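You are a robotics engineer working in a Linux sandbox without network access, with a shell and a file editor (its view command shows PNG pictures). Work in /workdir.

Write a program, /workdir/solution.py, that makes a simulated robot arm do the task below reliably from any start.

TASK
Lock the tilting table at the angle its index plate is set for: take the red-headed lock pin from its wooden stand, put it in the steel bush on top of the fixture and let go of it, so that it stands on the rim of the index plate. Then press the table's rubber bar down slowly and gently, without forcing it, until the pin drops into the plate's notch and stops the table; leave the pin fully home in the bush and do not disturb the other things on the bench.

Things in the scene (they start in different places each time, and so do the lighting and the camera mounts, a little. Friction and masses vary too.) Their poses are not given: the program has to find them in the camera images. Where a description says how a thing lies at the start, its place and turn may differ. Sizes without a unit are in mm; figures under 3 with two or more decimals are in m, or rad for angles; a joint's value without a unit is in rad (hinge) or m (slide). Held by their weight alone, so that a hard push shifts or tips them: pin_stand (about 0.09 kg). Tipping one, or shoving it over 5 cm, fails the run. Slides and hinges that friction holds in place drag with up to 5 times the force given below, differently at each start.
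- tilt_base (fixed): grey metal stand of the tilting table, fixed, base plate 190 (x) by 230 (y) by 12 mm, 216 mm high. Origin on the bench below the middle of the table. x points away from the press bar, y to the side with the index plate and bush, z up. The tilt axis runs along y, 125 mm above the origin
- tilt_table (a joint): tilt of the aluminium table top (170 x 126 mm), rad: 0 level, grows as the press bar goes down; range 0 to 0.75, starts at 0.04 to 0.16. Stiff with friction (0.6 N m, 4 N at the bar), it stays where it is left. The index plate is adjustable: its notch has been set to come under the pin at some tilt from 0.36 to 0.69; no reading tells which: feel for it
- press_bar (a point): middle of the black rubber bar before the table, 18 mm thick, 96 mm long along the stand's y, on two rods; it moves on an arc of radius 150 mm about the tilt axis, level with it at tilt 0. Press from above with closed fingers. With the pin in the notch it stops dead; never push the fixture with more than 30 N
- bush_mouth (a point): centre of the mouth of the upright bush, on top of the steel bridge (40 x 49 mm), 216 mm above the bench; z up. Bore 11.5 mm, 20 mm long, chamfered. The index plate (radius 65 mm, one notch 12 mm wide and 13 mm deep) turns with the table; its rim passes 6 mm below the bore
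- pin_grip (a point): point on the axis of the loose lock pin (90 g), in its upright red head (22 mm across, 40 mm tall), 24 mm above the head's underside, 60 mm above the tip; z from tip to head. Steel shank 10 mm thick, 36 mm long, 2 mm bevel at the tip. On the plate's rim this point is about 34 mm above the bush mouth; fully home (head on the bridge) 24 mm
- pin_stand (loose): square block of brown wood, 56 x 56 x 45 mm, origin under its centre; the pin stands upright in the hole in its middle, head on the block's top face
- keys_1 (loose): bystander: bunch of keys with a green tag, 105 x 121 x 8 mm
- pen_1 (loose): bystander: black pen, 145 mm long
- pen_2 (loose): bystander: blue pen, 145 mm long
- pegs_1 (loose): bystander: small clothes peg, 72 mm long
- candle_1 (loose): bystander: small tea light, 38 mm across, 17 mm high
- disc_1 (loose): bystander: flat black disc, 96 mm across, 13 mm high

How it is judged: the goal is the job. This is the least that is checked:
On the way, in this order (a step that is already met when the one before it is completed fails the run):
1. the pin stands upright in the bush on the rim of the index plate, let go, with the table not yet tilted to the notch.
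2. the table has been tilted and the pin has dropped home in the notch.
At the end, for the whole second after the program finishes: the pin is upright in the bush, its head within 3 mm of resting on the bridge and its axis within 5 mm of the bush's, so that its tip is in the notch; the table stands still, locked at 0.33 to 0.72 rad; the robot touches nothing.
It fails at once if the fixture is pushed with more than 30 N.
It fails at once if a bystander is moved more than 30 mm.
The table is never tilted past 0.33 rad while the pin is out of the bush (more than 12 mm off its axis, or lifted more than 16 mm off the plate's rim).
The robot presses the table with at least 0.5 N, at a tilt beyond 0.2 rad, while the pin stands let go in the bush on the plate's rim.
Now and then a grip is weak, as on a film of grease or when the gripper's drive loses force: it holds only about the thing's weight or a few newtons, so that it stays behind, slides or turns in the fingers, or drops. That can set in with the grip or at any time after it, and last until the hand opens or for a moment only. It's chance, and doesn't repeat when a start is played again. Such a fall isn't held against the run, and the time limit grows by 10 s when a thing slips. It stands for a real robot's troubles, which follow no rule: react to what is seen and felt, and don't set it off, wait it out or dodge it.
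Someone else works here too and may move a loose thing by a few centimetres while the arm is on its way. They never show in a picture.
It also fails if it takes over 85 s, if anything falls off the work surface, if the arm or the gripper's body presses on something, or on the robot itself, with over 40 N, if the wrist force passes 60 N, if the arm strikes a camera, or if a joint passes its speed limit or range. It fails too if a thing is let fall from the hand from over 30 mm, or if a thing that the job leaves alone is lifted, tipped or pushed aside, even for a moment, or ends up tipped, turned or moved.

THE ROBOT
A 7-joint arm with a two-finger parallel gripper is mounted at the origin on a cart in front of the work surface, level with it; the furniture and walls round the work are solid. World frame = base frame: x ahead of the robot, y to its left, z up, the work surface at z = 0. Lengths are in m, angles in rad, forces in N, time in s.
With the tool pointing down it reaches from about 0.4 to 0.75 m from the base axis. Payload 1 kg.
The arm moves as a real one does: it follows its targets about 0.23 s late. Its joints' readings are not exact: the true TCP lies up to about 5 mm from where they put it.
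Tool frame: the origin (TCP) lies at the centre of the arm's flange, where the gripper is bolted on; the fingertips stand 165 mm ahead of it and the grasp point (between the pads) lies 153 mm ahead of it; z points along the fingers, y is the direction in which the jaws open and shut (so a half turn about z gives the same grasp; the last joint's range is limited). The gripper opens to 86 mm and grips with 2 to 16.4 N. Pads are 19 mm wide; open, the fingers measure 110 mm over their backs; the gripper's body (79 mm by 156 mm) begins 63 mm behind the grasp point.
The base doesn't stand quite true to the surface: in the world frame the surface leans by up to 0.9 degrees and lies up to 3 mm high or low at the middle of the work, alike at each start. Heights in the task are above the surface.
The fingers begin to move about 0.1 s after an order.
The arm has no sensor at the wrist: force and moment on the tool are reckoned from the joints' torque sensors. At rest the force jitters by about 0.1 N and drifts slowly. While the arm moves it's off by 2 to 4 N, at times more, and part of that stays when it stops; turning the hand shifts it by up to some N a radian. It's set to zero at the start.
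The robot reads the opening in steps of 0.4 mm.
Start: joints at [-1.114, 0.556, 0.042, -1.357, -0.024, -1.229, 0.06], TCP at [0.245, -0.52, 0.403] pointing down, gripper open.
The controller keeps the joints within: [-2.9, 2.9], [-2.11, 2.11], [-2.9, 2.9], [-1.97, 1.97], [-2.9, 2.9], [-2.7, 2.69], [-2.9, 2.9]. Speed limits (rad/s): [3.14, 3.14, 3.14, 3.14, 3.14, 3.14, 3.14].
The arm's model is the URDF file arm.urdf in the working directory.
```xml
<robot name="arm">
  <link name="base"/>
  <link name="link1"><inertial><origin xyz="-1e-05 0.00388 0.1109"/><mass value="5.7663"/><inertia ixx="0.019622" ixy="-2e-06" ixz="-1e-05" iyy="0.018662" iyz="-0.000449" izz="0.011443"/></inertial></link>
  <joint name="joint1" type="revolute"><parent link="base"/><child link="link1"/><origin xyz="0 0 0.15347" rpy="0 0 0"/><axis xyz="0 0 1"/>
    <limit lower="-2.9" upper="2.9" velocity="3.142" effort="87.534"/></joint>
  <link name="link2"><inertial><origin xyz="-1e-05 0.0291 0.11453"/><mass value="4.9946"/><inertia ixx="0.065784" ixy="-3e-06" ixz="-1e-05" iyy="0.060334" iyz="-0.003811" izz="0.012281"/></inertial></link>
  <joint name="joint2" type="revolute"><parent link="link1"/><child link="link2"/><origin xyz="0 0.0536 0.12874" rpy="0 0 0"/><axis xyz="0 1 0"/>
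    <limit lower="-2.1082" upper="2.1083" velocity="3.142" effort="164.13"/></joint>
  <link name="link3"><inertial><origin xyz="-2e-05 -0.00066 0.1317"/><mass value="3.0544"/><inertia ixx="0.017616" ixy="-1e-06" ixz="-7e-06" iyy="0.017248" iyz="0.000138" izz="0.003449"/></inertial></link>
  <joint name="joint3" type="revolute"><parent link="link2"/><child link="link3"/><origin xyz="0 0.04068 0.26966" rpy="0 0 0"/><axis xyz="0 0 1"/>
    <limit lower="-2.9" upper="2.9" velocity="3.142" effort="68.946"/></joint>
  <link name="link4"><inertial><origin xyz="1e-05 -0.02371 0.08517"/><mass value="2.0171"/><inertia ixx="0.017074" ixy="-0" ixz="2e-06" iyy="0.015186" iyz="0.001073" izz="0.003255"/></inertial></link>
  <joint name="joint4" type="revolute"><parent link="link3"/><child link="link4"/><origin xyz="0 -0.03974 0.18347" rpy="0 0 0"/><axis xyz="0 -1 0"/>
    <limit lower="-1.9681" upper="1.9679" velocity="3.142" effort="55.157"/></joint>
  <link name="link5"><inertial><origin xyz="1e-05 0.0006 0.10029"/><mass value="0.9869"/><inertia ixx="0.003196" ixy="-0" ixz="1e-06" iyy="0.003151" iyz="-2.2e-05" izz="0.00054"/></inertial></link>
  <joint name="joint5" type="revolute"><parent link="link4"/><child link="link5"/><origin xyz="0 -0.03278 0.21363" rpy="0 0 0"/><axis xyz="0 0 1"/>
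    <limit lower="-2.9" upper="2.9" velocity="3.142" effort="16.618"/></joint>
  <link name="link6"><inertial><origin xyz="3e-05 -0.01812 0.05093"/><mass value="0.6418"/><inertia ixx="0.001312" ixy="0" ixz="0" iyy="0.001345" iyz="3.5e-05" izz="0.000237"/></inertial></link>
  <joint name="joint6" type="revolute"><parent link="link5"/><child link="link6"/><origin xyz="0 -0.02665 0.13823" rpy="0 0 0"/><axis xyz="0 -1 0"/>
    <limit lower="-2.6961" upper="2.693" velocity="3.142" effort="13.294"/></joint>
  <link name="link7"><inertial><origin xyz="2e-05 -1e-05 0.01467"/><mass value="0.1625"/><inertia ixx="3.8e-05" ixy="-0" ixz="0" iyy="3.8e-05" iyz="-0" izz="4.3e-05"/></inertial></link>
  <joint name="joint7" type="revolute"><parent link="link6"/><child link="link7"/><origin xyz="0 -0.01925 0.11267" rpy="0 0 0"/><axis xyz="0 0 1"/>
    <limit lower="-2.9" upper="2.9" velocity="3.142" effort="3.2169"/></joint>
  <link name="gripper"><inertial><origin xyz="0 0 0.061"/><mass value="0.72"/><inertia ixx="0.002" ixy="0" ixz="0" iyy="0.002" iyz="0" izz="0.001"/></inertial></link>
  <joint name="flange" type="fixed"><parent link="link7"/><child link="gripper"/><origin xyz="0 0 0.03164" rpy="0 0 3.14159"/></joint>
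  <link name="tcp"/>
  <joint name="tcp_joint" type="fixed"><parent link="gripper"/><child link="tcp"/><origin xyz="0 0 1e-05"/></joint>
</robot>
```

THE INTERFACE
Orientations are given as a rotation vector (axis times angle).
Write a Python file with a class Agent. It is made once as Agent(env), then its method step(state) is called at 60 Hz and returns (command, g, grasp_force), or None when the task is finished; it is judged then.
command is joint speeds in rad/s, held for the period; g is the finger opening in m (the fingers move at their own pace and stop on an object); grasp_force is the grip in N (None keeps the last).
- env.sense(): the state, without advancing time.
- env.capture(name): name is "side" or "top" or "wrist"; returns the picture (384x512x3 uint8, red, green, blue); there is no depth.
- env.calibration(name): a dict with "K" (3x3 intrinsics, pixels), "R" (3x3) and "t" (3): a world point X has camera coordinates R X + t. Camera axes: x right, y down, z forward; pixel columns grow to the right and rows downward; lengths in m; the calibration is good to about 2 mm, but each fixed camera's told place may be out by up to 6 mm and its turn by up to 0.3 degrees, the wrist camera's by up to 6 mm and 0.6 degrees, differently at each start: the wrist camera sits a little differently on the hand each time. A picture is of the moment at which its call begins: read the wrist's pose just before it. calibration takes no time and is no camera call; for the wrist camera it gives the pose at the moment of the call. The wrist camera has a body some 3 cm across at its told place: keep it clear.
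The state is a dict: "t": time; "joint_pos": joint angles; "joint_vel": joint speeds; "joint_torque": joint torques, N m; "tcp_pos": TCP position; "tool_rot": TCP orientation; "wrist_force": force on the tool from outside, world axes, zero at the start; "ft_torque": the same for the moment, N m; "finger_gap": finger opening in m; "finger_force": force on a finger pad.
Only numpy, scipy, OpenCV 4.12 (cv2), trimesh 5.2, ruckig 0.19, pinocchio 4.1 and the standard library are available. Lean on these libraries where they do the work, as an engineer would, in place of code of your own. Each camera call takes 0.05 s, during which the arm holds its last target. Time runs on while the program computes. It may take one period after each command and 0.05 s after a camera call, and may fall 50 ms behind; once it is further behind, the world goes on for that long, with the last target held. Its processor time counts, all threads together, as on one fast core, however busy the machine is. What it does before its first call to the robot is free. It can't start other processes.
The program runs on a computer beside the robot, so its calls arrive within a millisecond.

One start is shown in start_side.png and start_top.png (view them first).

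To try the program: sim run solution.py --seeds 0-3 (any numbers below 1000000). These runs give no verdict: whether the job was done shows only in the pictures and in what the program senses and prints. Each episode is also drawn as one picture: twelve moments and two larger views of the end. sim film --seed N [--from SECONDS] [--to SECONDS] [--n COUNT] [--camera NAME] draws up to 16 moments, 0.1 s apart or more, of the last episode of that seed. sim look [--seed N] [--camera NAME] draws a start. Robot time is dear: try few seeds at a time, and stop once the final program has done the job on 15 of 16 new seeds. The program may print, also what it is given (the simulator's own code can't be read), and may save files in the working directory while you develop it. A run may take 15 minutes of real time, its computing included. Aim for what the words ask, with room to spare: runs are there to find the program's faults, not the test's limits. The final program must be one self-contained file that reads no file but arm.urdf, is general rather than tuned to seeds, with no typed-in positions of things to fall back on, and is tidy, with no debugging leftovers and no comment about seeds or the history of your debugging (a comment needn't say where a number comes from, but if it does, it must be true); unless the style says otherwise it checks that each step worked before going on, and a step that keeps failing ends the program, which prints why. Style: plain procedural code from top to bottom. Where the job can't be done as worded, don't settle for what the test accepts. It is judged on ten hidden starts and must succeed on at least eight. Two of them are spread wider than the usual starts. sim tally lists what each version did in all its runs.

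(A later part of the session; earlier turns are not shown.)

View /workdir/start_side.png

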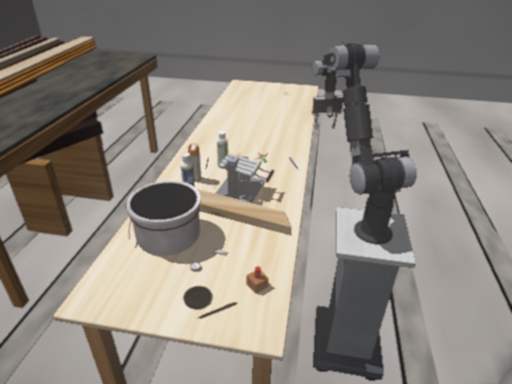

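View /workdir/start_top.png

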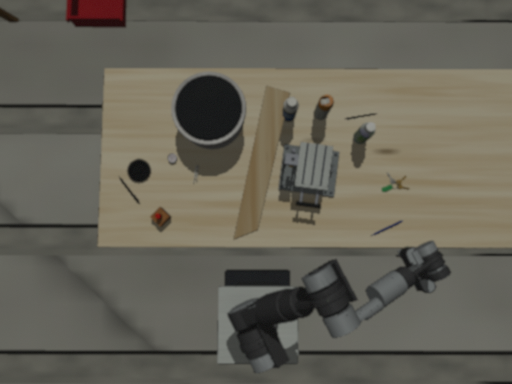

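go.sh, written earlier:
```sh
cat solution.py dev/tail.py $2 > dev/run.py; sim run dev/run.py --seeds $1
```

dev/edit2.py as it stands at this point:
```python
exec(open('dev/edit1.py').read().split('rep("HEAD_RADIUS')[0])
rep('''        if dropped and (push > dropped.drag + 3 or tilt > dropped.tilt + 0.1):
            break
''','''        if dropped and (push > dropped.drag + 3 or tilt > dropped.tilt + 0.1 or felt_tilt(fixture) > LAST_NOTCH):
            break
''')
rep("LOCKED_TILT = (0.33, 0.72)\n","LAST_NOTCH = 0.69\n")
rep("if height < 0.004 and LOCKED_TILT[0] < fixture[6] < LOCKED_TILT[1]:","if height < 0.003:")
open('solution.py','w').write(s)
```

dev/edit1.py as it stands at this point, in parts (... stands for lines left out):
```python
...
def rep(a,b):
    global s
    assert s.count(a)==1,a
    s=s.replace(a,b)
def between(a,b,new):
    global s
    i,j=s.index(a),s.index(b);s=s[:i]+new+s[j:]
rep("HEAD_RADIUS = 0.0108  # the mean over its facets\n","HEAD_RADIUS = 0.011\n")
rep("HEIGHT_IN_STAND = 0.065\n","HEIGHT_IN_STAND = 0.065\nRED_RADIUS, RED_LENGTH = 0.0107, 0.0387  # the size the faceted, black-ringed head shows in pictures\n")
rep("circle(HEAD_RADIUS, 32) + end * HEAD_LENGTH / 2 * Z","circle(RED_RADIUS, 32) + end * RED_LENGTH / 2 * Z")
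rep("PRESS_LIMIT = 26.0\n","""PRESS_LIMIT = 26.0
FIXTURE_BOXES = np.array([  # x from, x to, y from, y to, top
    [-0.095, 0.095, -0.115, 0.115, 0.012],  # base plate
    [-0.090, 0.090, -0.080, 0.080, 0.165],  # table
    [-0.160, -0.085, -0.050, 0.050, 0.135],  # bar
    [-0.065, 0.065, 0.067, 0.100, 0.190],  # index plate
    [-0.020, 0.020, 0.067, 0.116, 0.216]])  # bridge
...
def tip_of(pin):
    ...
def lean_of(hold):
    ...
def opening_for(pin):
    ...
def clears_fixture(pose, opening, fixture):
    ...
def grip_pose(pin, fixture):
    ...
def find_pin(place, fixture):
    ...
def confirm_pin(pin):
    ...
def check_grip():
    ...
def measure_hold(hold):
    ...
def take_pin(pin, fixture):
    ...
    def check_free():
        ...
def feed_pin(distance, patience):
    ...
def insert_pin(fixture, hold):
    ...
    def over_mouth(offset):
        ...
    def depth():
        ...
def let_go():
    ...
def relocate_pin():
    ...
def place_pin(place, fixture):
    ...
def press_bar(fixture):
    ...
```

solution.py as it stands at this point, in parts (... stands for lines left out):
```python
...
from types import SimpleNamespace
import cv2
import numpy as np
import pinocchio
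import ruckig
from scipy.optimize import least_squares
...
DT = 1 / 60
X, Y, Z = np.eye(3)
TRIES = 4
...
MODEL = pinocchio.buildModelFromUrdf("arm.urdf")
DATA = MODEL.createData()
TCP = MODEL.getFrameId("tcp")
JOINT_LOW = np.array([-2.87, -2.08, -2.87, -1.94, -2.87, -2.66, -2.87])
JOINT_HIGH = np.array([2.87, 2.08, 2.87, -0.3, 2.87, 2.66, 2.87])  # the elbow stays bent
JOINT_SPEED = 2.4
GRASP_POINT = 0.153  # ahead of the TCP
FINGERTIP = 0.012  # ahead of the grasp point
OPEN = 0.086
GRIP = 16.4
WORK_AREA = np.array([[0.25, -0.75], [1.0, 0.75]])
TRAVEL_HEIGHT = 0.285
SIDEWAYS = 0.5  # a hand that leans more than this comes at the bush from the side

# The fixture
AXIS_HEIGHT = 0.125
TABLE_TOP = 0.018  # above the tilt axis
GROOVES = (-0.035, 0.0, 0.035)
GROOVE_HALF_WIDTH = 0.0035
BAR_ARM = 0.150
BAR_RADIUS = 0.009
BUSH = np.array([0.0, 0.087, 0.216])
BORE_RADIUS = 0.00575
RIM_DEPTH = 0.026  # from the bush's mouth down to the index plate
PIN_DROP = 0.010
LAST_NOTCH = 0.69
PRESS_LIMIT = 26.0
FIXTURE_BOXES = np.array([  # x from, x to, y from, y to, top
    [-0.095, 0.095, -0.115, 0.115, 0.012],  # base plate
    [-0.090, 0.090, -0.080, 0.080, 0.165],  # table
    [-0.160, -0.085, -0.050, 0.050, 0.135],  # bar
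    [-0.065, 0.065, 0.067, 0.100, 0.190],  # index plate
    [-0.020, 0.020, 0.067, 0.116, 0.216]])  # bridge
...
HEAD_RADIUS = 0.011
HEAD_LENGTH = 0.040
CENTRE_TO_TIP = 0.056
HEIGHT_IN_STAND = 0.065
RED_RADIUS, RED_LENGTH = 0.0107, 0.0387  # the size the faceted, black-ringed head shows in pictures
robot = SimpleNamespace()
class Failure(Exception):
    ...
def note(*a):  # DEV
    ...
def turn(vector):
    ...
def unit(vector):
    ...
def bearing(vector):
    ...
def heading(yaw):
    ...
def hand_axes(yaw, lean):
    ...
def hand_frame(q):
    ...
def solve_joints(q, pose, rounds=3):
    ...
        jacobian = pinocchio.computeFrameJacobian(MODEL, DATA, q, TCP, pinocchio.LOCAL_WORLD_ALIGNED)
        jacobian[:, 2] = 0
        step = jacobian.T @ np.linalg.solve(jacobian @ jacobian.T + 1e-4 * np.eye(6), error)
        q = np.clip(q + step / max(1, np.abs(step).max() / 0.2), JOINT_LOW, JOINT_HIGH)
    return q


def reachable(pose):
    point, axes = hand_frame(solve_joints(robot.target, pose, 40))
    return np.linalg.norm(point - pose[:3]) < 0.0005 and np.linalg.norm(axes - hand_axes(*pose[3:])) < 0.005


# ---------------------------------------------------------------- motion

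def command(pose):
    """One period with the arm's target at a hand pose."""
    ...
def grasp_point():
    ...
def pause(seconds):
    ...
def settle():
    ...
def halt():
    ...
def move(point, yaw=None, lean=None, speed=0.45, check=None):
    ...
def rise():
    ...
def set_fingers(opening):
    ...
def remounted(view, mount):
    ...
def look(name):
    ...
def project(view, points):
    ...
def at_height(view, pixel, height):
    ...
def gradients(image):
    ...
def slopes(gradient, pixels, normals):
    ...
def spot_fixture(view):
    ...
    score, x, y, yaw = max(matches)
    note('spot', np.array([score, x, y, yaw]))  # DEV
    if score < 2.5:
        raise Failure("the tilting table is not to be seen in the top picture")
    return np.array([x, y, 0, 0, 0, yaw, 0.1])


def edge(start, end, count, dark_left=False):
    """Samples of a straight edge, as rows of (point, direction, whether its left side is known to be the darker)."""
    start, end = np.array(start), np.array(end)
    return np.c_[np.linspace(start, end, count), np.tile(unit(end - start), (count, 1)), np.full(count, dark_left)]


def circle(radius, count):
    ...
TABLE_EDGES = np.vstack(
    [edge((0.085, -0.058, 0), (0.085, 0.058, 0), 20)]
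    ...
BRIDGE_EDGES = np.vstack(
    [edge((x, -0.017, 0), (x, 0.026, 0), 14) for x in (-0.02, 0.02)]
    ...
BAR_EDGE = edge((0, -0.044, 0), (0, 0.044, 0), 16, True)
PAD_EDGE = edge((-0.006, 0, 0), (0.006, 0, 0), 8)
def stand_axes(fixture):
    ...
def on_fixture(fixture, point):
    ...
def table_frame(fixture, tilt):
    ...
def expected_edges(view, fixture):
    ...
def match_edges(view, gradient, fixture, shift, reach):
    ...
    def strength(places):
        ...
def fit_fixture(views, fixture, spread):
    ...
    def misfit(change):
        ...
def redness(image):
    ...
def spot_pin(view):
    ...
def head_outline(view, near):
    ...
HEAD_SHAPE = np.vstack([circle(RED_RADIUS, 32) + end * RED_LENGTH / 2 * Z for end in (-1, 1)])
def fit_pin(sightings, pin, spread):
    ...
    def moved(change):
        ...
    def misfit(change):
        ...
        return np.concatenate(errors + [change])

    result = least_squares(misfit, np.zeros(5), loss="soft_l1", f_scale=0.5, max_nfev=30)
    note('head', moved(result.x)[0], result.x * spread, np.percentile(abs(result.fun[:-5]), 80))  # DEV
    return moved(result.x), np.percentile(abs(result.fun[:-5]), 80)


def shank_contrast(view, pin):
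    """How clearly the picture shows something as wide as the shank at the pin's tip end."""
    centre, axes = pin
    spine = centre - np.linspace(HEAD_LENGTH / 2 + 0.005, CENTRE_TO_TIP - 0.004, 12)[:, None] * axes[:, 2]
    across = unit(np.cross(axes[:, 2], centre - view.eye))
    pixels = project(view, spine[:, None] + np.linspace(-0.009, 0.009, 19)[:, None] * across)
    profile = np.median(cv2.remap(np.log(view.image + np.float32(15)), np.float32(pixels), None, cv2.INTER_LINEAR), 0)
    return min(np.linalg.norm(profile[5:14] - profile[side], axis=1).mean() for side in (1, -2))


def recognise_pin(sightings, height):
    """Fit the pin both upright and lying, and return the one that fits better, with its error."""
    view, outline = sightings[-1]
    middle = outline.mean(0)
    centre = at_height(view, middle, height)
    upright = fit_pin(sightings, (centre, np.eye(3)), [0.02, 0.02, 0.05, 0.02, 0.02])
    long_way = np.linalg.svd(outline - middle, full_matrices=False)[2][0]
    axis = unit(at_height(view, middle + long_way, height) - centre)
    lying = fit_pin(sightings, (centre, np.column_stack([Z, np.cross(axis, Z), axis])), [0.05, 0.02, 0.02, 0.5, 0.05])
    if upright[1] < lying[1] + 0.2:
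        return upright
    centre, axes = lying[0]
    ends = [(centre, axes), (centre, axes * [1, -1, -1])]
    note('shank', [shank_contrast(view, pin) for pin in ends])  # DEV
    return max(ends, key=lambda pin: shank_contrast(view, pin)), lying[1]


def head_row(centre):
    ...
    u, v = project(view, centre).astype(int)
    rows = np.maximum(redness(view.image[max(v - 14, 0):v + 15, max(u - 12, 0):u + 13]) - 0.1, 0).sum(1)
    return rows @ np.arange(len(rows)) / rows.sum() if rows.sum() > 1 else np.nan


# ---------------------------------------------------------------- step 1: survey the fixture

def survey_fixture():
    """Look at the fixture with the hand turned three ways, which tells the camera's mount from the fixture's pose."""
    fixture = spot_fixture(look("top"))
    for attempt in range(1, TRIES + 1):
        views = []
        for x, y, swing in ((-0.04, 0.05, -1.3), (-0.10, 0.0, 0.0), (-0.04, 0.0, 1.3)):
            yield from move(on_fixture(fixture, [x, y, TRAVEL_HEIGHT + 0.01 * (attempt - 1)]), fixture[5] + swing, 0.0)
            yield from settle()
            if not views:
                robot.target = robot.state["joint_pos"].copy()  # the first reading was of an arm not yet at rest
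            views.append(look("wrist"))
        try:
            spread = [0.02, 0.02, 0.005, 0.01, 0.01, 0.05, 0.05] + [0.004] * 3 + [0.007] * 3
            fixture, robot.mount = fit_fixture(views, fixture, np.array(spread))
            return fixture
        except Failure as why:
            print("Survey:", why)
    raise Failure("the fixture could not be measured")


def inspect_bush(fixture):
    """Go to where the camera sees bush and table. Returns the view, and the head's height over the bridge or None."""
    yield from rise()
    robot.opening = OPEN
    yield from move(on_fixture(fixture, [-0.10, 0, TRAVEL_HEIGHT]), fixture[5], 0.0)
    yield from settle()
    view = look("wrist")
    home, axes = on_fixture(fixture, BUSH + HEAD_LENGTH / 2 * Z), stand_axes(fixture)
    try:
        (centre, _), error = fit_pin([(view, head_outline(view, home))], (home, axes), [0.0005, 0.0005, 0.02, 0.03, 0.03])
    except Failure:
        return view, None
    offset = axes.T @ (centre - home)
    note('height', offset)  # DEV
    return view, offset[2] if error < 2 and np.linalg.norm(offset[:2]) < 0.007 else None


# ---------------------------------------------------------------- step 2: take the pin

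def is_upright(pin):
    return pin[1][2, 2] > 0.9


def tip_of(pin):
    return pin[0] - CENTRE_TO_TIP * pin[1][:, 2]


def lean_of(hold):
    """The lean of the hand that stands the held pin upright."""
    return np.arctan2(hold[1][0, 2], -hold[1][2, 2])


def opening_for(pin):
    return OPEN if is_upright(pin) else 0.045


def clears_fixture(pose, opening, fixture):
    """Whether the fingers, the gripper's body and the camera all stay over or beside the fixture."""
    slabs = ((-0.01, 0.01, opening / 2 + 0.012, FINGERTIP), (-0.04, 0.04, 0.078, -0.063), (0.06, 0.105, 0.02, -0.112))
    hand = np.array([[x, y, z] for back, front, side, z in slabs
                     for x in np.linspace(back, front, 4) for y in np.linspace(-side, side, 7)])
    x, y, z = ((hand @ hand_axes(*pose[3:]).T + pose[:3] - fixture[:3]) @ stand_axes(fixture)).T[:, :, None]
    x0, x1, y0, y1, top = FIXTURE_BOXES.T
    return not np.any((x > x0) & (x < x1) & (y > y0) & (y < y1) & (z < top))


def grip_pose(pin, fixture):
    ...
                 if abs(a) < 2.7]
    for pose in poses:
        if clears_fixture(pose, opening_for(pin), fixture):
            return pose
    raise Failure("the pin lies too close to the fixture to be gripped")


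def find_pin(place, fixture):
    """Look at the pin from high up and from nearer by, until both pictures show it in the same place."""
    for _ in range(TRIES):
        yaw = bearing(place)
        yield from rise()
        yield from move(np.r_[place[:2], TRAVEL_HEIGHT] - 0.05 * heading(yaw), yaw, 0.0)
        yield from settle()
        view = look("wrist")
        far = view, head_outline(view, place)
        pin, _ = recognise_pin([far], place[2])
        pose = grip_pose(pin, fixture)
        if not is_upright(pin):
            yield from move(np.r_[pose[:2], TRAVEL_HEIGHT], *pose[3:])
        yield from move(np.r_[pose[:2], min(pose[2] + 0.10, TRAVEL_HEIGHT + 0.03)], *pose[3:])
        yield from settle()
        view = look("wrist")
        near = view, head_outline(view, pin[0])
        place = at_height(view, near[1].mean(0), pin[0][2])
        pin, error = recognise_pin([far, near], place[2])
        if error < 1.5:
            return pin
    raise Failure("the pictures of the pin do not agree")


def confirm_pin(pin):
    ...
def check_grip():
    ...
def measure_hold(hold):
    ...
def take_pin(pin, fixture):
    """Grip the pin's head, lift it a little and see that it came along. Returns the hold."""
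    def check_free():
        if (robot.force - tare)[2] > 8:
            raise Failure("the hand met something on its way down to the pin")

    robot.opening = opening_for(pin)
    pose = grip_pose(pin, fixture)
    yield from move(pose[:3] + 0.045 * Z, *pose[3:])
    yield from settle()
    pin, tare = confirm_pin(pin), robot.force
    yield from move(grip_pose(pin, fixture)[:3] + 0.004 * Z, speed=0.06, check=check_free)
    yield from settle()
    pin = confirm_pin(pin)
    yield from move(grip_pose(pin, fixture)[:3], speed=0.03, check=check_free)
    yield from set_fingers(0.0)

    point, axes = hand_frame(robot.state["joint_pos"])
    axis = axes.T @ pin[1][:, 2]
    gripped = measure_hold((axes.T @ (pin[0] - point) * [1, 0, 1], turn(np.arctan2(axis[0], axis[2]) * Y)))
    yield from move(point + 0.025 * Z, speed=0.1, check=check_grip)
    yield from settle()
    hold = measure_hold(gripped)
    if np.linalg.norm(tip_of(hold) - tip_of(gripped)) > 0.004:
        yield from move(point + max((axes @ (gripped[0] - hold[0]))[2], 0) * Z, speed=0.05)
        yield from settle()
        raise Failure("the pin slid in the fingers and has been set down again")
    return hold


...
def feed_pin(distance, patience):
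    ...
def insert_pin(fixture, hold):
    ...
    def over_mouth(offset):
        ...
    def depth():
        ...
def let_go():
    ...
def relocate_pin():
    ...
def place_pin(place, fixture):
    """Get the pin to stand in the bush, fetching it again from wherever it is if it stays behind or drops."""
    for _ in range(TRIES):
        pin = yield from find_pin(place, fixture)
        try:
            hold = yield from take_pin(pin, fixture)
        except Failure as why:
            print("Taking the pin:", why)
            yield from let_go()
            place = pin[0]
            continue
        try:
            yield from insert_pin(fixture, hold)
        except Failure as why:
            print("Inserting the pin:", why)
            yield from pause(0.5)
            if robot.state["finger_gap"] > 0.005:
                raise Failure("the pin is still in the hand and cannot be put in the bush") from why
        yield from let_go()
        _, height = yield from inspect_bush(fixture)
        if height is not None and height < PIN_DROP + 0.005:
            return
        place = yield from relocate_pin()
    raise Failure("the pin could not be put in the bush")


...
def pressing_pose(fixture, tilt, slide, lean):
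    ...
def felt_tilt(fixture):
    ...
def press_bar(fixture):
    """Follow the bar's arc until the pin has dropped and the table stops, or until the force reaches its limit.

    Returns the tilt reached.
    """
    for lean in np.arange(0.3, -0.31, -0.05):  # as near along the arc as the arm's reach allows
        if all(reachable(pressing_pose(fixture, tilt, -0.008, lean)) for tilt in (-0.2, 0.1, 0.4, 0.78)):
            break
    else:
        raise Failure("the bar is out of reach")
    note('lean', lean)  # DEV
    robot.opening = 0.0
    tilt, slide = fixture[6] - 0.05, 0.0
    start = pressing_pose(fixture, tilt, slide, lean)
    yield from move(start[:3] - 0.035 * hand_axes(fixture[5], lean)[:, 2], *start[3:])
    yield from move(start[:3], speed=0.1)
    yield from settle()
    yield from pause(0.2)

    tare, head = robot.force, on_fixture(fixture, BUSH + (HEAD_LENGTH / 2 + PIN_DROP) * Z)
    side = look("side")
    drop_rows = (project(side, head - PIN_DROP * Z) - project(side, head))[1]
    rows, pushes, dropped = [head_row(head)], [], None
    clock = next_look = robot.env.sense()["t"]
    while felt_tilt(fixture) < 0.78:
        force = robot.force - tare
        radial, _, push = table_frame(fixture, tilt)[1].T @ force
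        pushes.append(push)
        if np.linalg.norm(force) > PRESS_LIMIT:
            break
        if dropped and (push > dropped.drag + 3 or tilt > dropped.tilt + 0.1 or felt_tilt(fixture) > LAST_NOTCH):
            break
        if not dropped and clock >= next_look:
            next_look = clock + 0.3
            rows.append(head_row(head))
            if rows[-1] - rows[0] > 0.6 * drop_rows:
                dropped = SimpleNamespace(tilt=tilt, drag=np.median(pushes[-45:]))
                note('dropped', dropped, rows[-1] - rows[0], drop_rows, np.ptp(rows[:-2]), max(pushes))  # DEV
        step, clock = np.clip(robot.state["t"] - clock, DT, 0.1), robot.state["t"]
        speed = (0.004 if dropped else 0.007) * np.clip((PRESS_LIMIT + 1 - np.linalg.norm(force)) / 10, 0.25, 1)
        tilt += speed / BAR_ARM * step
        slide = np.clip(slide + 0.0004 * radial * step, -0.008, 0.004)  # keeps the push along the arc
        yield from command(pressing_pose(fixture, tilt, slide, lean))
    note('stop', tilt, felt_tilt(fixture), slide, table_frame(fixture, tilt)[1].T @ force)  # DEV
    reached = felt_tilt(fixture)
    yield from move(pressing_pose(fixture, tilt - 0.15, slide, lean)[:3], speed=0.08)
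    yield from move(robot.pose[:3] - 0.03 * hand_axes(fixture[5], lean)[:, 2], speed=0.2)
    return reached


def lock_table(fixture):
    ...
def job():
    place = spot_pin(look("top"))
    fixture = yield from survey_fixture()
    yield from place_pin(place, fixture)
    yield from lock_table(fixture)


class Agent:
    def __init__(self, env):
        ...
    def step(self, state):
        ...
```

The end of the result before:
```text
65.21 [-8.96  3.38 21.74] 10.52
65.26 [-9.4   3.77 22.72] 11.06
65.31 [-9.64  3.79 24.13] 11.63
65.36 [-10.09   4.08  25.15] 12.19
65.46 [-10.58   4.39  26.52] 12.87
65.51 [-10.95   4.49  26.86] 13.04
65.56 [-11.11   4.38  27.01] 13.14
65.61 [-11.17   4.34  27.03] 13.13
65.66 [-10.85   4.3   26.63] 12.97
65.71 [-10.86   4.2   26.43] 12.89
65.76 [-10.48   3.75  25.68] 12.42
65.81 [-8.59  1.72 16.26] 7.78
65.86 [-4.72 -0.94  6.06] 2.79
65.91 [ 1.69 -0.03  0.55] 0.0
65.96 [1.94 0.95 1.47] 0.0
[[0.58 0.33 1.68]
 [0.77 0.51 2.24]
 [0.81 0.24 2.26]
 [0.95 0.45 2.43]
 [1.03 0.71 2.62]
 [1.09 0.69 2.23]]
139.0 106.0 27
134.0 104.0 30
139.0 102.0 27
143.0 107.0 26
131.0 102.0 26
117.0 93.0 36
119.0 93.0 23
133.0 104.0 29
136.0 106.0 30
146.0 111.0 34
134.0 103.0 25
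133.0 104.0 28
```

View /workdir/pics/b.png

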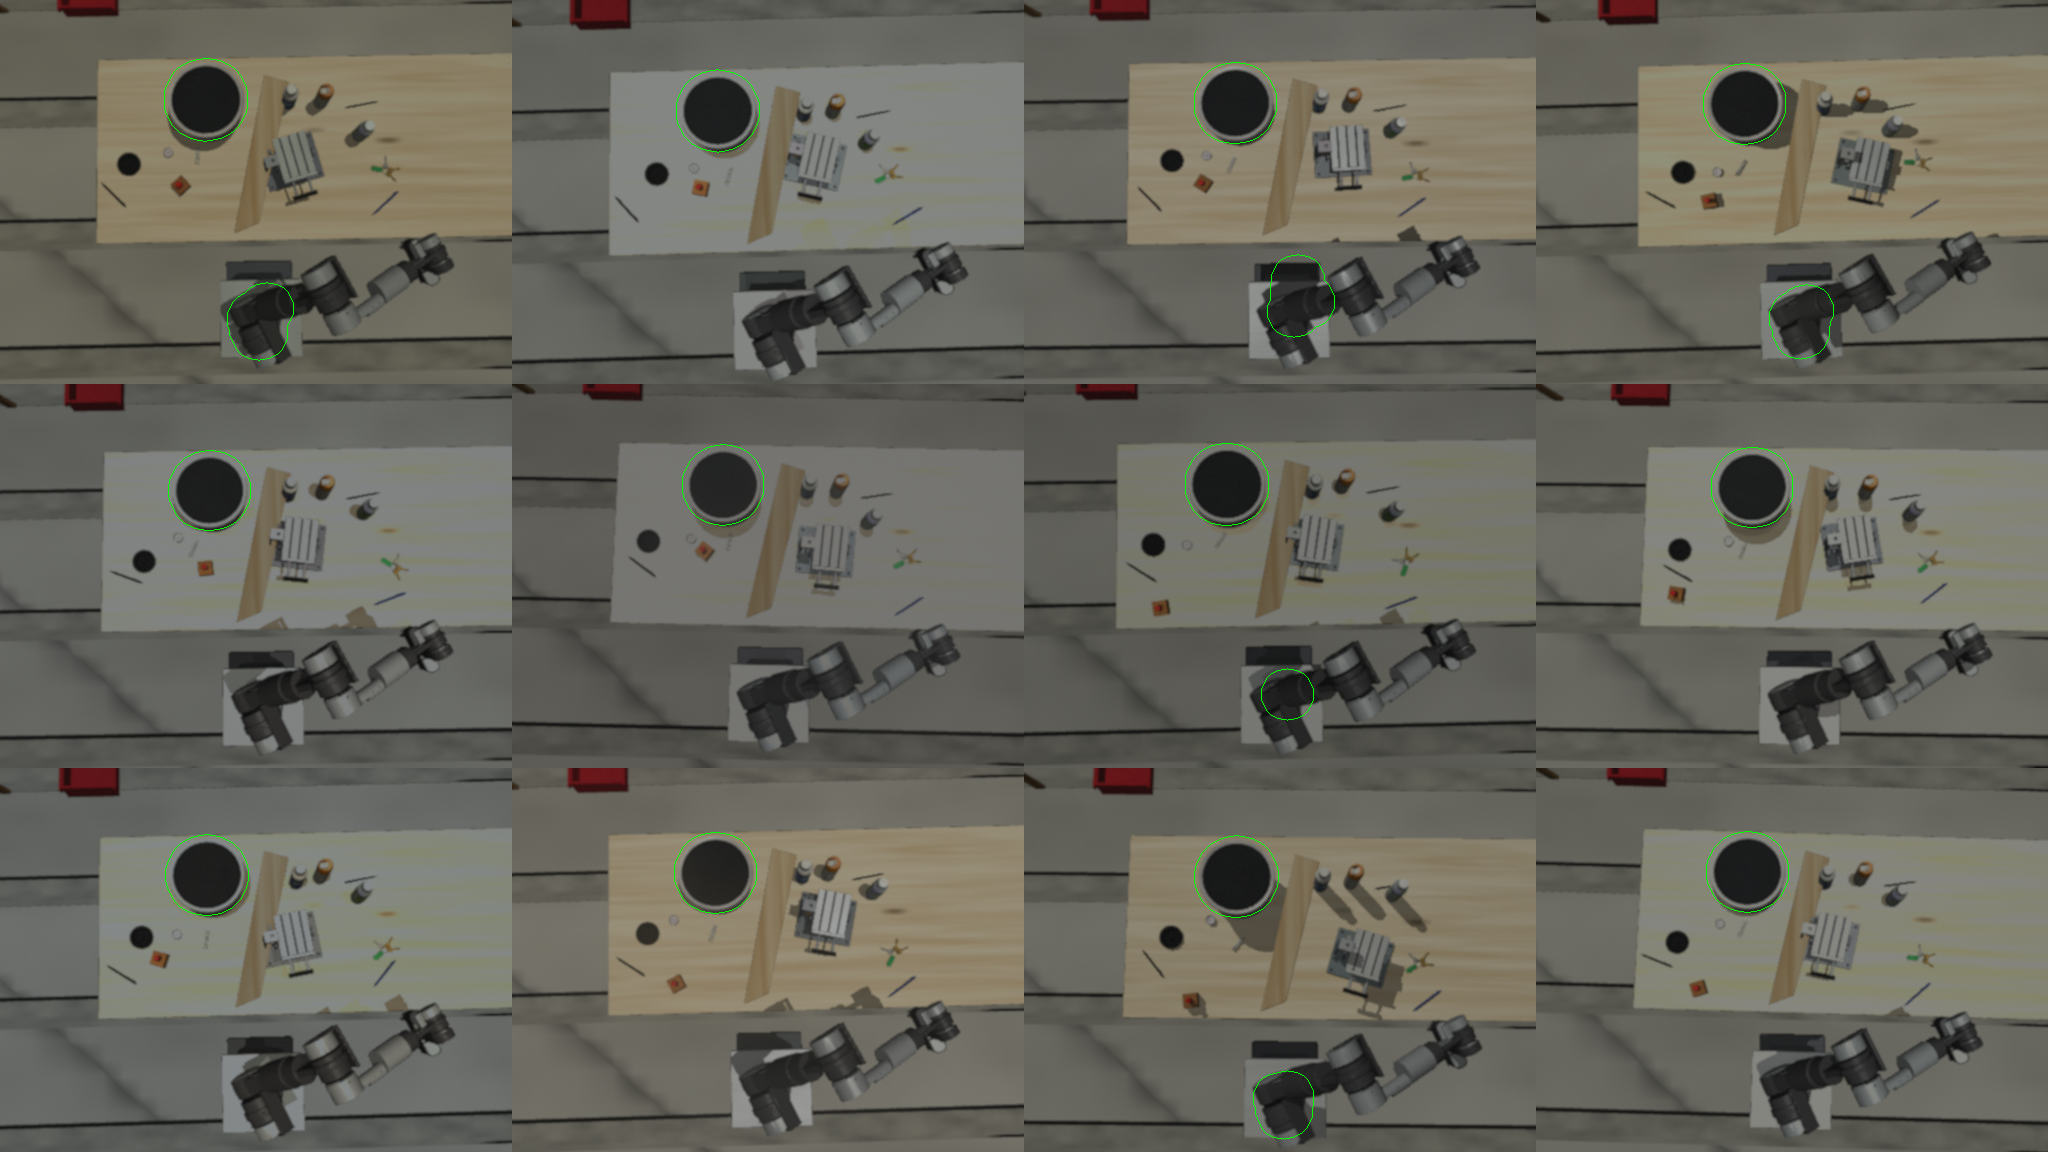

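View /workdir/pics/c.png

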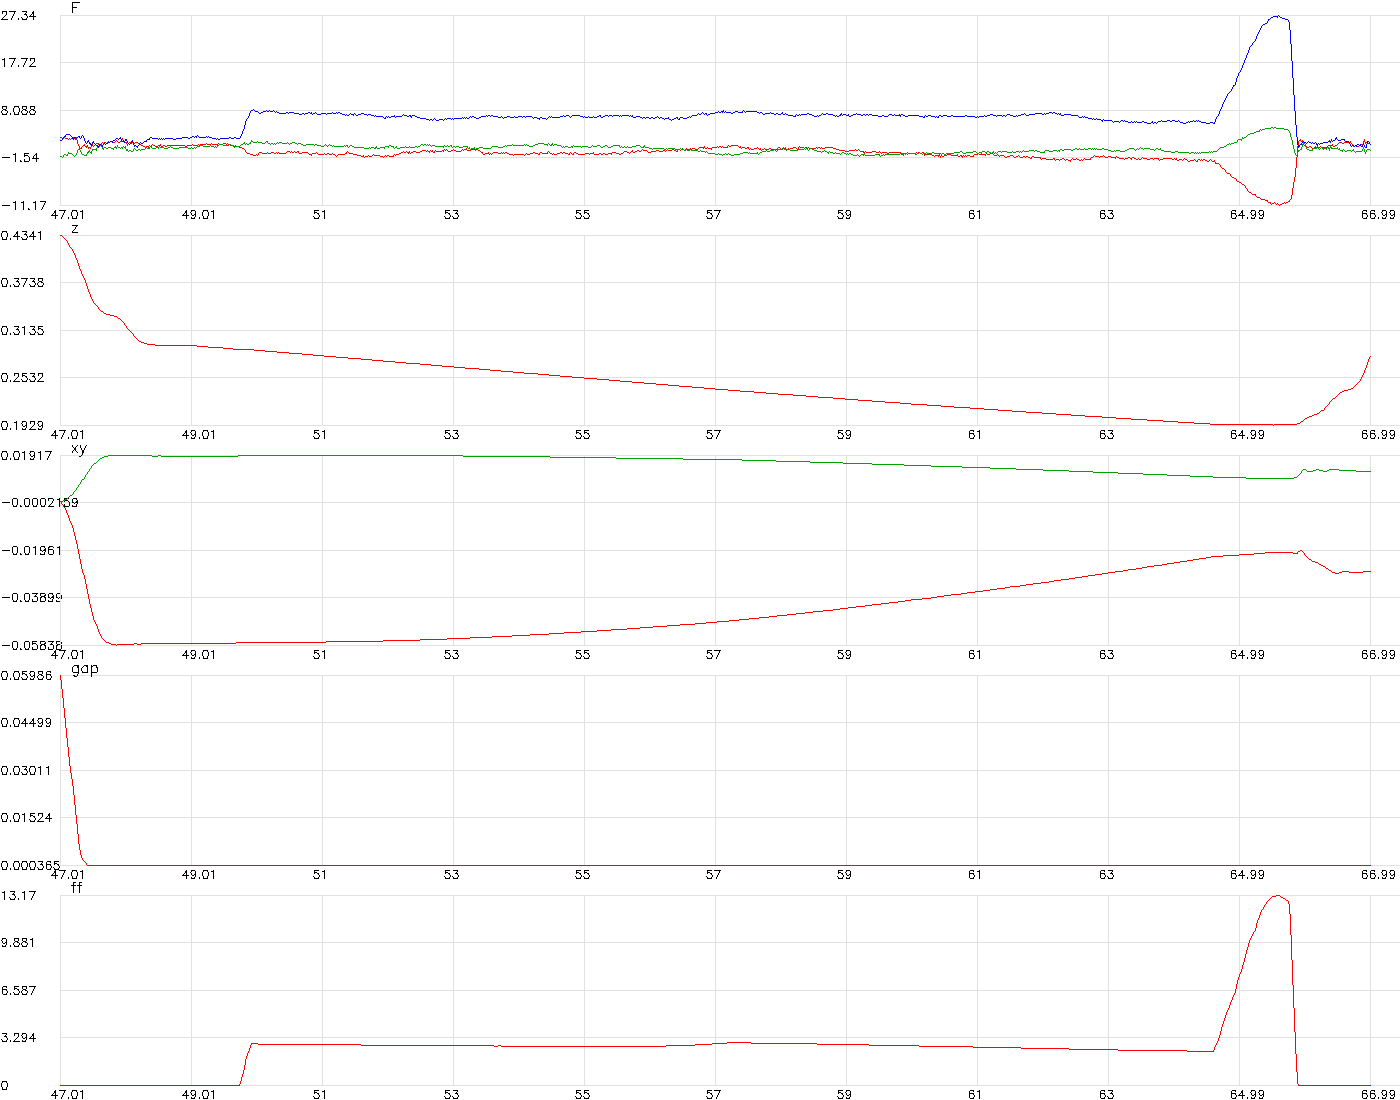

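```bash
cd /workdir; cat > dev/edit3.py <<'E'
exec(open('dev/edit1.py').read().split('rep("HEAD_RADIUS')[0])
rep("PRESS_LIMIT = 26.0","PRESS_LIMIT = 25.0")
rep("SIDEWAYS = 0.5","CLUTTER_HEIGHT = 0.21\nSIDEWAYS = 0.5")
rep('''def edge(start''','''def spot_clutter(view):
    """The top view with a mask, margin included, of big dark things such as an open pot, which are taken to be tall."""
    def disc(diameter):
        size = round(diameter * view.K[0, 0] / view.eye[2]) | 1
        return cv2.getStructuringElement(cv2.MORPH_ELLIPSE, (size, size))

    brightness = view.image.max(2)
    dark = cv2.morphologyEx(np.uint8(brightness < 0.45 * np.median(brightness)), cv2.MORPH_OPEN, disc(0.14))
    return view, cv2.dilate(dark, disc(0.075))


def edge(start''')
rep('''def shank_contrast''','''def is_upright(pin):
    return pin[1][2, 2] > np.cos(0.2)


def shank_contrast''')
rep('''def is_upright(pin):
    return pin[1][2, 2] > 0.9


''','')
rep("if upright[1] < lying[1] + 0.2:","if is_upright(upright[0]) and upright[1] < lying[1] + 0.2:")
rep('''def survey_fixture():''','def survey_fixture(fixture):')
rep('''    fixture = spot_fixture(look("top"))
''','')
rep('''    place = spot_pin(look("top"))
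    fixture = yield from survey_fixture()
''','''    top = look("top")
    place, robot.clutter = spot_pin(top), spot_clutter(top)
    fixture = yield from survey_fixture(spot_fixture(top))
''')
rep('''    """Go to where the camera sees bush and table. Returns the view, and the head's height over the bridge or None."""''',
'''    """Go to where the camera sees bush and table.

    Returns the view and the height of the pin's head over the bridge, which is None unless the pin stands in the bush.
    """''')
between('''        (centre, _), error = fit_pin([(view, head_outline(view, home))]''','# ---------------------------------------------------------------- step 2','''        pin, error = fit_pin([(view, head_outline(view, home))], (home, axes), [0.0005, 0.0005, 0.02, 0.03, 0.03])
    except Failure:
        return view, None
    x, y, height = axes.T @ (pin[0] - home)
    note('height', np.array([x, y, height]))  # DEV
    in_bush = error < 2 and is_upright(pin) and np.hypot(x, y) < 0.007 and -0.005 < height < PIN_DROP + 0.005
    return view, height if in_bush else None


''')
rep("if height is not None and height < PIN_DROP + 0.005:","if height is not None:")
between("def clears_fixture","def find_pin",'''def is_clear(pose, opening, fixture):
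    """Whether the fingers, the gripper's body and the camera all stay over or beside the fixture and the clutter."""
    slabs = ((-0.01, 0.01, opening / 2 + 0.012, FINGERTIP), (-0.04, 0.04, 0.078, -0.063), (0.06, 0.105, 0.02, -0.112))
    hand = np.array([[x, y, z] for back, front, side, z in slabs
                     for x in np.linspace(back, front, 4) for y in np.linspace(-side, side, 7)])
    hand = hand @ hand_axes(*pose[3:]).T + pose[:3]
    view, mask = robot.clutter
    low = hand[hand[:, 2] < CLUTTER_HEIGHT] * [1, 1, 0] + CLUTTER_HEIGHT * Z
    u, v = np.clip(project(view, low), 0, np.array(mask.shape[::-1]) - 1).astype(int).T
    x, y, z = ((hand - fixture[:3]) @ stand_axes(fixture)).T[:, :, None]
    x0, x1, y0, y1, top = FIXTURE_BOXES.T
    return not mask[v, u].any() and not np.any((x > x0) & (x < x1) & (y > y0) & (y < y1) & (z < top))


def grip_pose(pin, fixture):
    """Across a lying pin. On an upright one from above, leaning if that is needed to reach the bush with it."""
    centre, axes = pin
    if is_upright(pin):
        above_bush = on_fixture(fixture, BUSH + (CENTRE_TO_TIP + 0.025) * Z)
        lean = next((a for a in (0.0, 0.1, 0.2) if reachable(np.r_[above_bush, bearing(above_bush), a])), 0.3)
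        swings = [0.0, 0.6, -0.6, 1.2, -1.2, 1.8, -1.8]
    else:
        swing = (bearing(axes[:, 2]) - bearing(centre) + np.pi / 2) % np.pi - np.pi / 2
        swings = [swing, np.clip(swing - np.copysign(np.pi, swing), -2.75, 2.75)]
        centre, lean = centre + 0.005 * Z, 0.0  # keeps the fingertips off what the pin lies on
    for swing in swings:
        for tilt in (lean, 0.0, -0.2):
            pose = np.r_[centre, bearing(centre) + swing, tilt]
            if is_clear(pose, opening_for(pin), fixture) and reachable(pose):
                return pose
    raise Failure("there is no room to grip the pin where it is")


''')
rep('''        for tilt in (lean, 0.0, -0.2):
            pose = np.r_[centre, bearing(centre) + swing, tilt]
            if is_clear(pose, opening_for(pin), fixture) and reachable(pose):
                return pose
''','''        pose = np.r_[centre, bearing(centre) + swing, lean]
        if is_clear(pose, opening_for(pin), fixture) and reachable(pose):
            return pose
''')
rep('''def reachable(pose):
    point, axes = hand_frame(solve_joints(robot.target, pose, 40))
''','''def reachable(pose):
    q = np.r_[bearing(pose), robot.target[1:6], bearing(pose) - pose[3]]
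    point, axes = hand_frame(solve_joints(q, pose, 40))
''')
rep('''    pin, tare = confirm_pin(pin), robot.force
    yield from move(grip_pose(pin, fixture)[:3] + 0.004 * Z, speed=0.06, check=check_free)
    yield from settle()
    pin = confirm_pin(pin)
    yield from move(grip_pose(pin, fixture)[:3], speed=0.03, check=check_free)
''','''    offset, pin, tare = pose[:3] - pin[0], confirm_pin(pin), robot.force
    yield from move(pin[0] + offset + 0.004 * Z, speed=0.06, check=check_free)
    yield from settle()
    pin = confirm_pin(pin)
    yield from move(pin[0] + offset, speed=0.03, check=check_free)
''')
rep('''    reached = felt_tilt(fixture)
    yield from move(pressing_pose(fixture, tilt - 0.15, slide, lean)[:3], speed=0.08)
''','''    reached = felt_tilt(fixture)
    yield from halt()
    yield from move(pressing_pose(fixture, reached - 0.1, slide, lean)[:3], speed=0.08)
''')
open('solution.py','w').write(s)
E
python3 dev/edit3.py
for p in "11 1.3" "12 1.7"; do set -- $p; (echo "DELAY=$2"; cat dev/drop.py) > dev/d.py; sh dev/go.sh $1 dev/d.py; done
```

```text
seed 11: ran (83.2 s, 0.62 s of it while the program computed)
  peaks (forces smoothed over 0.04 s; joint_speed as a share of its limit): {'wrist_N': 15.4, 'joint_speed': 0.58}
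  printed:
    0.0 spot pin 0.5503219366073608 (164, 232)
    0.0 spot [ 4.6579  0.54   -0.304  -0.3142]
    6.4 fit [ 0.5498 -0.2953 -0.0037  0.0197  0.0121 -0.2776  0.0764  0.0033  0.0002 -0.0002 -0.0041  0.009  -0.0014] 205.66666666666666 0.19540988782184882
    9.5 head [0.3709 0.3733 0.0588] [ 0.      0.0001 -0.0062 -0.0076  0.0078] 0.1346668373520288
    9.5 head [0.3633 0.3626 0.0035] [-0.0615 -0.0002  0.013   0.008  -0.0234] 1.6485186741295659
    11.0 head [0.3711 0.3742 0.0681] [ 0.0036  0.0036  0.0093 -0.0179  0.0267] 0.27990128375826656
    11.0 head [0.363  0.3657 0.044 ] [-0.0148 -0.0001  0.0067 -0.025  -0.7217] 1.7821524072002888
    12.6 head [0.3713 0.3746 0.0687] [ 0.0002  0.0004  0.0006  0.002  -0.001 ] 0.36301173016867666
    13.8 head [0.3724 0.3759 0.0706] [ 0.001   0.0012  0.002   0.0017 -0.0014] 0.42917790703775155
    14.7 head [0.3727 0.3761 0.0709] [-0.0004  0.      0.0003 -0.      0.0059] 0.45199830660627643
    14.7 hold [ 0.0013  0.     -0.0006] tip [0.0002 0.     0.0554] lean 0.02 16.4 0.45
    15.7 head [0.3727 0.376  0.0954] [ 0.      0.      0.     -0.      0.0034] 0.4259685745069931
    15.7 hold [ 0.0013  0.     -0.0006] tip [0.0004 0.     0.0554] lean 0.016 16.4 0.43
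    Inserting the pin: the pin's head is not between the fingers
    21.5 spot pin 0.5278335809707642 (219, 213)
    24.0 head [0.4592 0.1757 0.1547] [ 0.0062  0.0007  0.0897 -0.0008  0.0189] 4.022712228414606
    24.0 head [0.4496 0.1746 0.0113] [-0.0537  0.0034 -0.0005  0.0052 -0.0052] 0.43638454288822576
    24.0 shank [np.float32(0.5005815), np.float32(0.080980524)]
    27.0 head [0.4501 0.1751 0.0136] [-0.0004  0.0008  0.0023  0.7409  0.2204] 0.7149778720252926
    27.0 head [0.4502 0.1746 0.0124] [ 0.0011  0.0002 -0.0003 -0.0021  0.015 ] 0.5272768274817509
    27.0 shank [np.float32(0.6455924), np.float32(0.09765725)]
    28.1 head [0.4508 0.1745 0.0119] [-0.0005 -0.0005  0.0002  0.0001 -0.0001] 0.3939355294380238
    29.6 head [0.4511 0.1745 0.0118] [-0.0001 -0.0003  0.0001 -0.0006 -0.0008] 0.560856843855288
    30.3 head [0.4511 0.1745 0.012 ] [-0.0002  0.     -0.0001  0.      0.0043] 0.695551091963398
    30.3 hold [0.0002 0.     0.005 ] tip [0.0562 0.     0.0056] lean -1.561 16.4 0.7
    31.3 head [0.4505 0.1745 0.0367] [-0.0002  0.     -0.0001 -0.      0.005 ] 0.668183537379889
    31.3 hold [0.0003 0.     0.0048] tip [0.0563 0.     0.0051] lean -1.566 16.4 0.67
    36.0 head [ 0.5767 -0.1366  0.2891] [ 0.0005  0.      0.0003 -0.      0.0039] 0.6676143613734326
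    36.0 hold [-0.      0.      0.0054] tip [0.056  0.     0.0054] lean -1.57 16.4 0.67
    37.4 head [ 0.5765 -0.2152  0.2846] [-0.0001  0.     -0.     -0.      0.0045] 0.6972635063041367
    37.4 hold [-0.      0.      0.0053] tip [0.056  0.     0.0051] lean -1.574 16.4 0.7
    39.8 feed 0.01462427788416859 [0.0505 1.3451 7.7048]
    40.2 head [ 0.5764 -0.2166  0.274 ] [ 0.0002  0.      0.0002 -0.      0.0045] 0.7136911288623765
    40.2 hold [-0.0002  0.      0.0055] tip [0.0558 0.     0.0051] lean -1.579 16.4 0.71
    40.2 depth [-0.0002  0.0002 -0.0044]
    42.9 feed 0.009118740726997865 [ 0.7205 -0.32    6.3621]
    43.3 head [ 0.5769 -0.2195  0.2743] [ 0.0006  0.      0.0011 -0.      0.0179] 0.8533261289193831
    43.3 hold [-0.0013  0.      0.0061] tip [0.0547 0.     0.0047] lean -1.597 16.4 0.85
    43.3 depth [-0.0007  0.0022 -0.0047]
    46.2 feed 0.007042915758457224 [-0.3142  0.0966  6.2873]
    46.6 head [ 0.5766 -0.2192  0.2742] [-0.0002  0.     -0.0001 -0.      0.01  ] 0.851278819823699
    46.6 hold [-0.0013  0.      0.0059] tip [0.0547 0.     0.0039] lean -1.607 16.4 0.85
    46.6 depth [-0.0004  0.0013 -0.0046]
    49.6 feed 0.007693147875175332 [-0.3008  1.124   7.0247]
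    50.0 head [ 0.5759 -0.2186  0.2742] [-0.0002  0.     -0.      0.      0.0063] 0.7732425018955495
    50.0 hold [-0.0012  0.      0.0058] tip [0.0547 0.     0.0034] lean -1.613 16.4 0.77
    50.0 depth [ 0.0004  0.0003 -0.0046]
    52.9 feed 0.0072207154078466895 [-0.9383  0.4259  7.1839]
    53.3 head [ 0.574  -0.2191  0.2742] [0.     0.     0.0002 0.     0.0057] 0.8990291464454118
    53.3 hold [-0.0015  0.      0.0058] tip [0.0545 0.     0.0031] lean -1.619 16.5 0.9
    53.3 depth [ 0.0023  0.0005 -0.0046]
    56.2 feed 0.006396647623365614 [-0.5595 -1.1019  6.0608]
    56.6 head [ 0.5743 -0.2246  0.2741] [0.0004 0.     0.0017 0.     0.09  ] 0.7760990803992173
    56.6 hold [-0.0032  0.      0.0062] tip [ 0.0523  0.     -0.0015] lean -1.709 16.4 0.78
    56.6 depth [ 0.002   0.0011 -0.0049]
    58.9 feed -0.00019999999999820162 [-0.2942 -2.5313 -2.4676]
    59.3 head [ 0.5784 -0.2282  0.2599] [-0.001   0.      0.0001  0.      0.1008] 0.5346879829024949
    59.3 hold [-0.0034  0.      0.0053] tip [ 0.051  0.    -0.008] lean -1.81 16.4 0.53
    59.3 depth [-0.002  -0.0009  0.0081]
    60.1 feed 0.015540560530371283 [-1.1105  1.3273  4.4958]
    60.5 head [ 0.5787 -0.2279  0.2596] [-0.0005  0.      0.001  -0.      0.088 ] 0.8775579840743154
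    60.5 hold [-0.0045  0.      0.005 ] tip [ 0.0485  0.     -0.0129] lean -1.898 16.4 0.88
    60.5 depth [-0.0022 -0.0059  0.0071]
    66.6 head [ 0.5739 -0.2153  0.2465] [-0.0029  0.0004  0.0129 -0.0141 -0.063 ] 0.5520189934905091
    66.6 height [-0.0029  0.0004  0.0129]
    66.6 lean 0.050000000000000044
    76.6 dropped namespace(tilt=np.float64(0.39309236198556274), drag=np.float64(5.678244613703577)) 1.9381526094735424 1.9417649616251822 0.47533304654312225 10.461417917524658
    78.7 stop 0.4487208064300097 0.43625283153117905 -0.0005694462378412327 [ 1.8428 -1.267   8.7004]
    81.7 head [ 0.5782 -0.2167  0.2343] [0.0018 0.     0.0008 0.02   0.0605] 0.5205913238976323
    81.7 height [0.0018 0.     0.0008]
    81.7 fit [ 0.5496 -0.2951 -0.004   0.0196  0.012  -0.2774  0.4563  0.      0.     -0.      0.     -0.      0.    ] 184.0 0.13584388221526034
    Locked at 0.46 rad with the pin home.
    saved /workdir/data/r_12_1811.pkl
seed 11 drawn, picture: /workdir/pics/film_21_11.png
1 run
seed 12: ran (55.91 s, 0.42 s of it while the program computed)
  peaks (forces smoothed over 0.04 s; joint_speed as a share of its limit): {'wrist_N': 21.87, 'joint_speed': 0.57}
  printed:
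    0.0 spot pin 0.5379136204719543 (160, 220)
    0.0 spot [ 4.9446  0.6    -0.132  -0.2094]
    6.7 fit [ 0.5954 -0.1306 -0.0021  0.0176  0.0198 -0.1858  0.1086 -0.003   0.0001  0.0056 -0.0019 -0.0052 -0.0021] 209.0 0.18045839286199392
    9.6 head [0.3864 0.3815 0.0569] [-0.0002 -0.0001 -0.0081 -0.0108  0.02  ] 0.1464260159376863
    9.6 head [0.3768 0.3713 0.004 ] [-0.061   0.0008  0.0142 -0.0384 -0.0237] 1.779855411811679
    11.3 head [0.3871 0.3826 0.0666] [ 0.0036  0.0035  0.0098 -0.017   0.0265] 0.36065412388685447
    11.3 head [0.3785 0.3741 0.0405] [-0.0163  0.0001  0.0071 -0.0239 -0.7318] 1.9720953993681862
    12.3 head [0.3881 0.3838 0.0694] [ 0.0009  0.0012  0.0028  0.0007 -0.0004] 0.4407577263681902
    13.5 head [0.3889 0.3846 0.0706] [ 0.0008  0.0008  0.0013  0.0018 -0.0008] 0.43816541825624994
    14.4 head [0.3891 0.3845 0.0706] [-0.      0.     -0.0001 -0.      0.0045] 0.426348132971566
    14.4 hold [ 0.0012  0.     -0.0004] tip [-0.      0.      0.0556] lean 0.022 16.4 0.43
    15.4 head [0.389  0.3843 0.0949] [ 0.0001  0.     -0.0002 -0.      0.0033] 0.37048391519062995
    15.4 hold [ 0.0011  0.     -0.0002] tip [0.0001 0.     0.0558] lean 0.018 16.4 0.37
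    Inserting the pin: the pin's head is not between the fingers
    20.8 head [ 0.6137 -0.0491  0.2827] [-0.0036  0.0004  0.0477 -0.0185 -0.1572] 49.119060065555395
    20.8 height [-0.0036  0.0004  0.0477]
    20.8 spot pin 0.5398252010345459 (211, 169)
    23.2 head [0.6002 0.1983 0.0089] [-0.0041 -0.0012 -0.0561  0.198  -0.652 ] 0.5526627883465466
    23.2 head [ 0.5992  0.198  -0.0043] [-0.0693  0.0001  0.0053  0.0001 -0.1424] 0.26765242417155266
    23.2 shank [np.float32(0.009544917), np.float32(0.49412787)]
    27.1 head [0.6005 0.1989 0.017 ] [-0.0083  0.0001  0.0212 -0.307   0.7624] 1.0523396928270585
    27.1 head [0.601  0.199  0.0152] [ 0.0195 -0.0025 -0.0074  0.0081  0.0359] 0.5782615357592363
    27.1 shank [np.float32(0.40227494), np.float32(0.12704581)]
    28.0 head [0.6022 0.1993 0.0132] [-0.0021  0.0001  0.0012  0.0001  0.    ] 0.2521350893769523
    30.0 head [0.6028 0.1993 0.0126] [-0.0005  0.0001  0.0005  0.0004 -0.0005] 0.42326722692265834
    Taking the pin: the hand met something on its way down to the pin
    35.1 head [0.6005 0.1986 0.0113] [-0.0004 -0.0001 -0.0039  0.1884 -0.6422] 0.6729363181591282
    35.1 head [ 0.5991  0.1981 -0.0046] [-0.0198 -0.      0.0018 -0.0008 -0.1551] 0.19173853852219339
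    35.1 shank [np.float32(0.008681172), np.float32(0.46745104)]
    39.0 head [0.6006 0.1989 0.0168] [-0.0085  0.0001  0.0215 -0.3025  0.7637] 0.9840885092613633
    39.0 head [0.6011 0.199  0.0151] [ 0.0197 -0.0026 -0.0075  0.0068  0.0373] 0.5930851954057801
    39.0 shank [np.float32(0.47506693), np.float32(0.13143946)]
    39.9 head [0.6023 0.1992 0.0129] [-0.0022  0.0002  0.0011  0.0014 -0.0002] 0.2206142612778877
    41.9 head [0.6028 0.1993 0.0127] [-0.0003  0.      0.0004  0.0035 -0.0007] 0.4825373523198323
    Taking the pin: the hand met something on its way down to the pin
    47.0 head [0.6004 0.1984 0.0104] [-0.0004 -0.0001 -0.0047  0.1892 -0.6534] 0.6179096784496665
    47.0 head [ 0.5992  0.198  -0.0039] [-0.019  -0.0001  0.0017  0.002  -0.1532] 0.18058427214836004
    47.0 shank [np.float32(0.0082544815), np.float32(0.45893997)]
    50.8 head [0.6006 0.1989 0.0168] [-0.0081  0.0001  0.0207 -0.3029  0.7739] 1.0126360838356845
    50.8 head [0.6011 0.199  0.015 ] [ 0.0189 -0.0024 -0.0072  0.0099  0.0434] 0.6355181902736206
    50.8 shank [np.float32(0.4420857), np.float32(0.10216561)]
    51.7 head [0.6021 0.1993 0.0134] [-0.0016  0.      0.0009  0.0023 -0.0002] 0.28472091868949584
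    53.7 head [0.6026 0.1993 0.0128] [-0.0006  0.0001  0.0005  0.0018 -0.0006] 0.48485234930743676
    Taking the pin: the hand met something on its way down to the pin
    Stopped: the pin could not be put in the bush
    saved /workdir/data/r_13_1833.pkl
seed 12 drawn, picture: /workdir/pics/film_22_12.png
1 run
```

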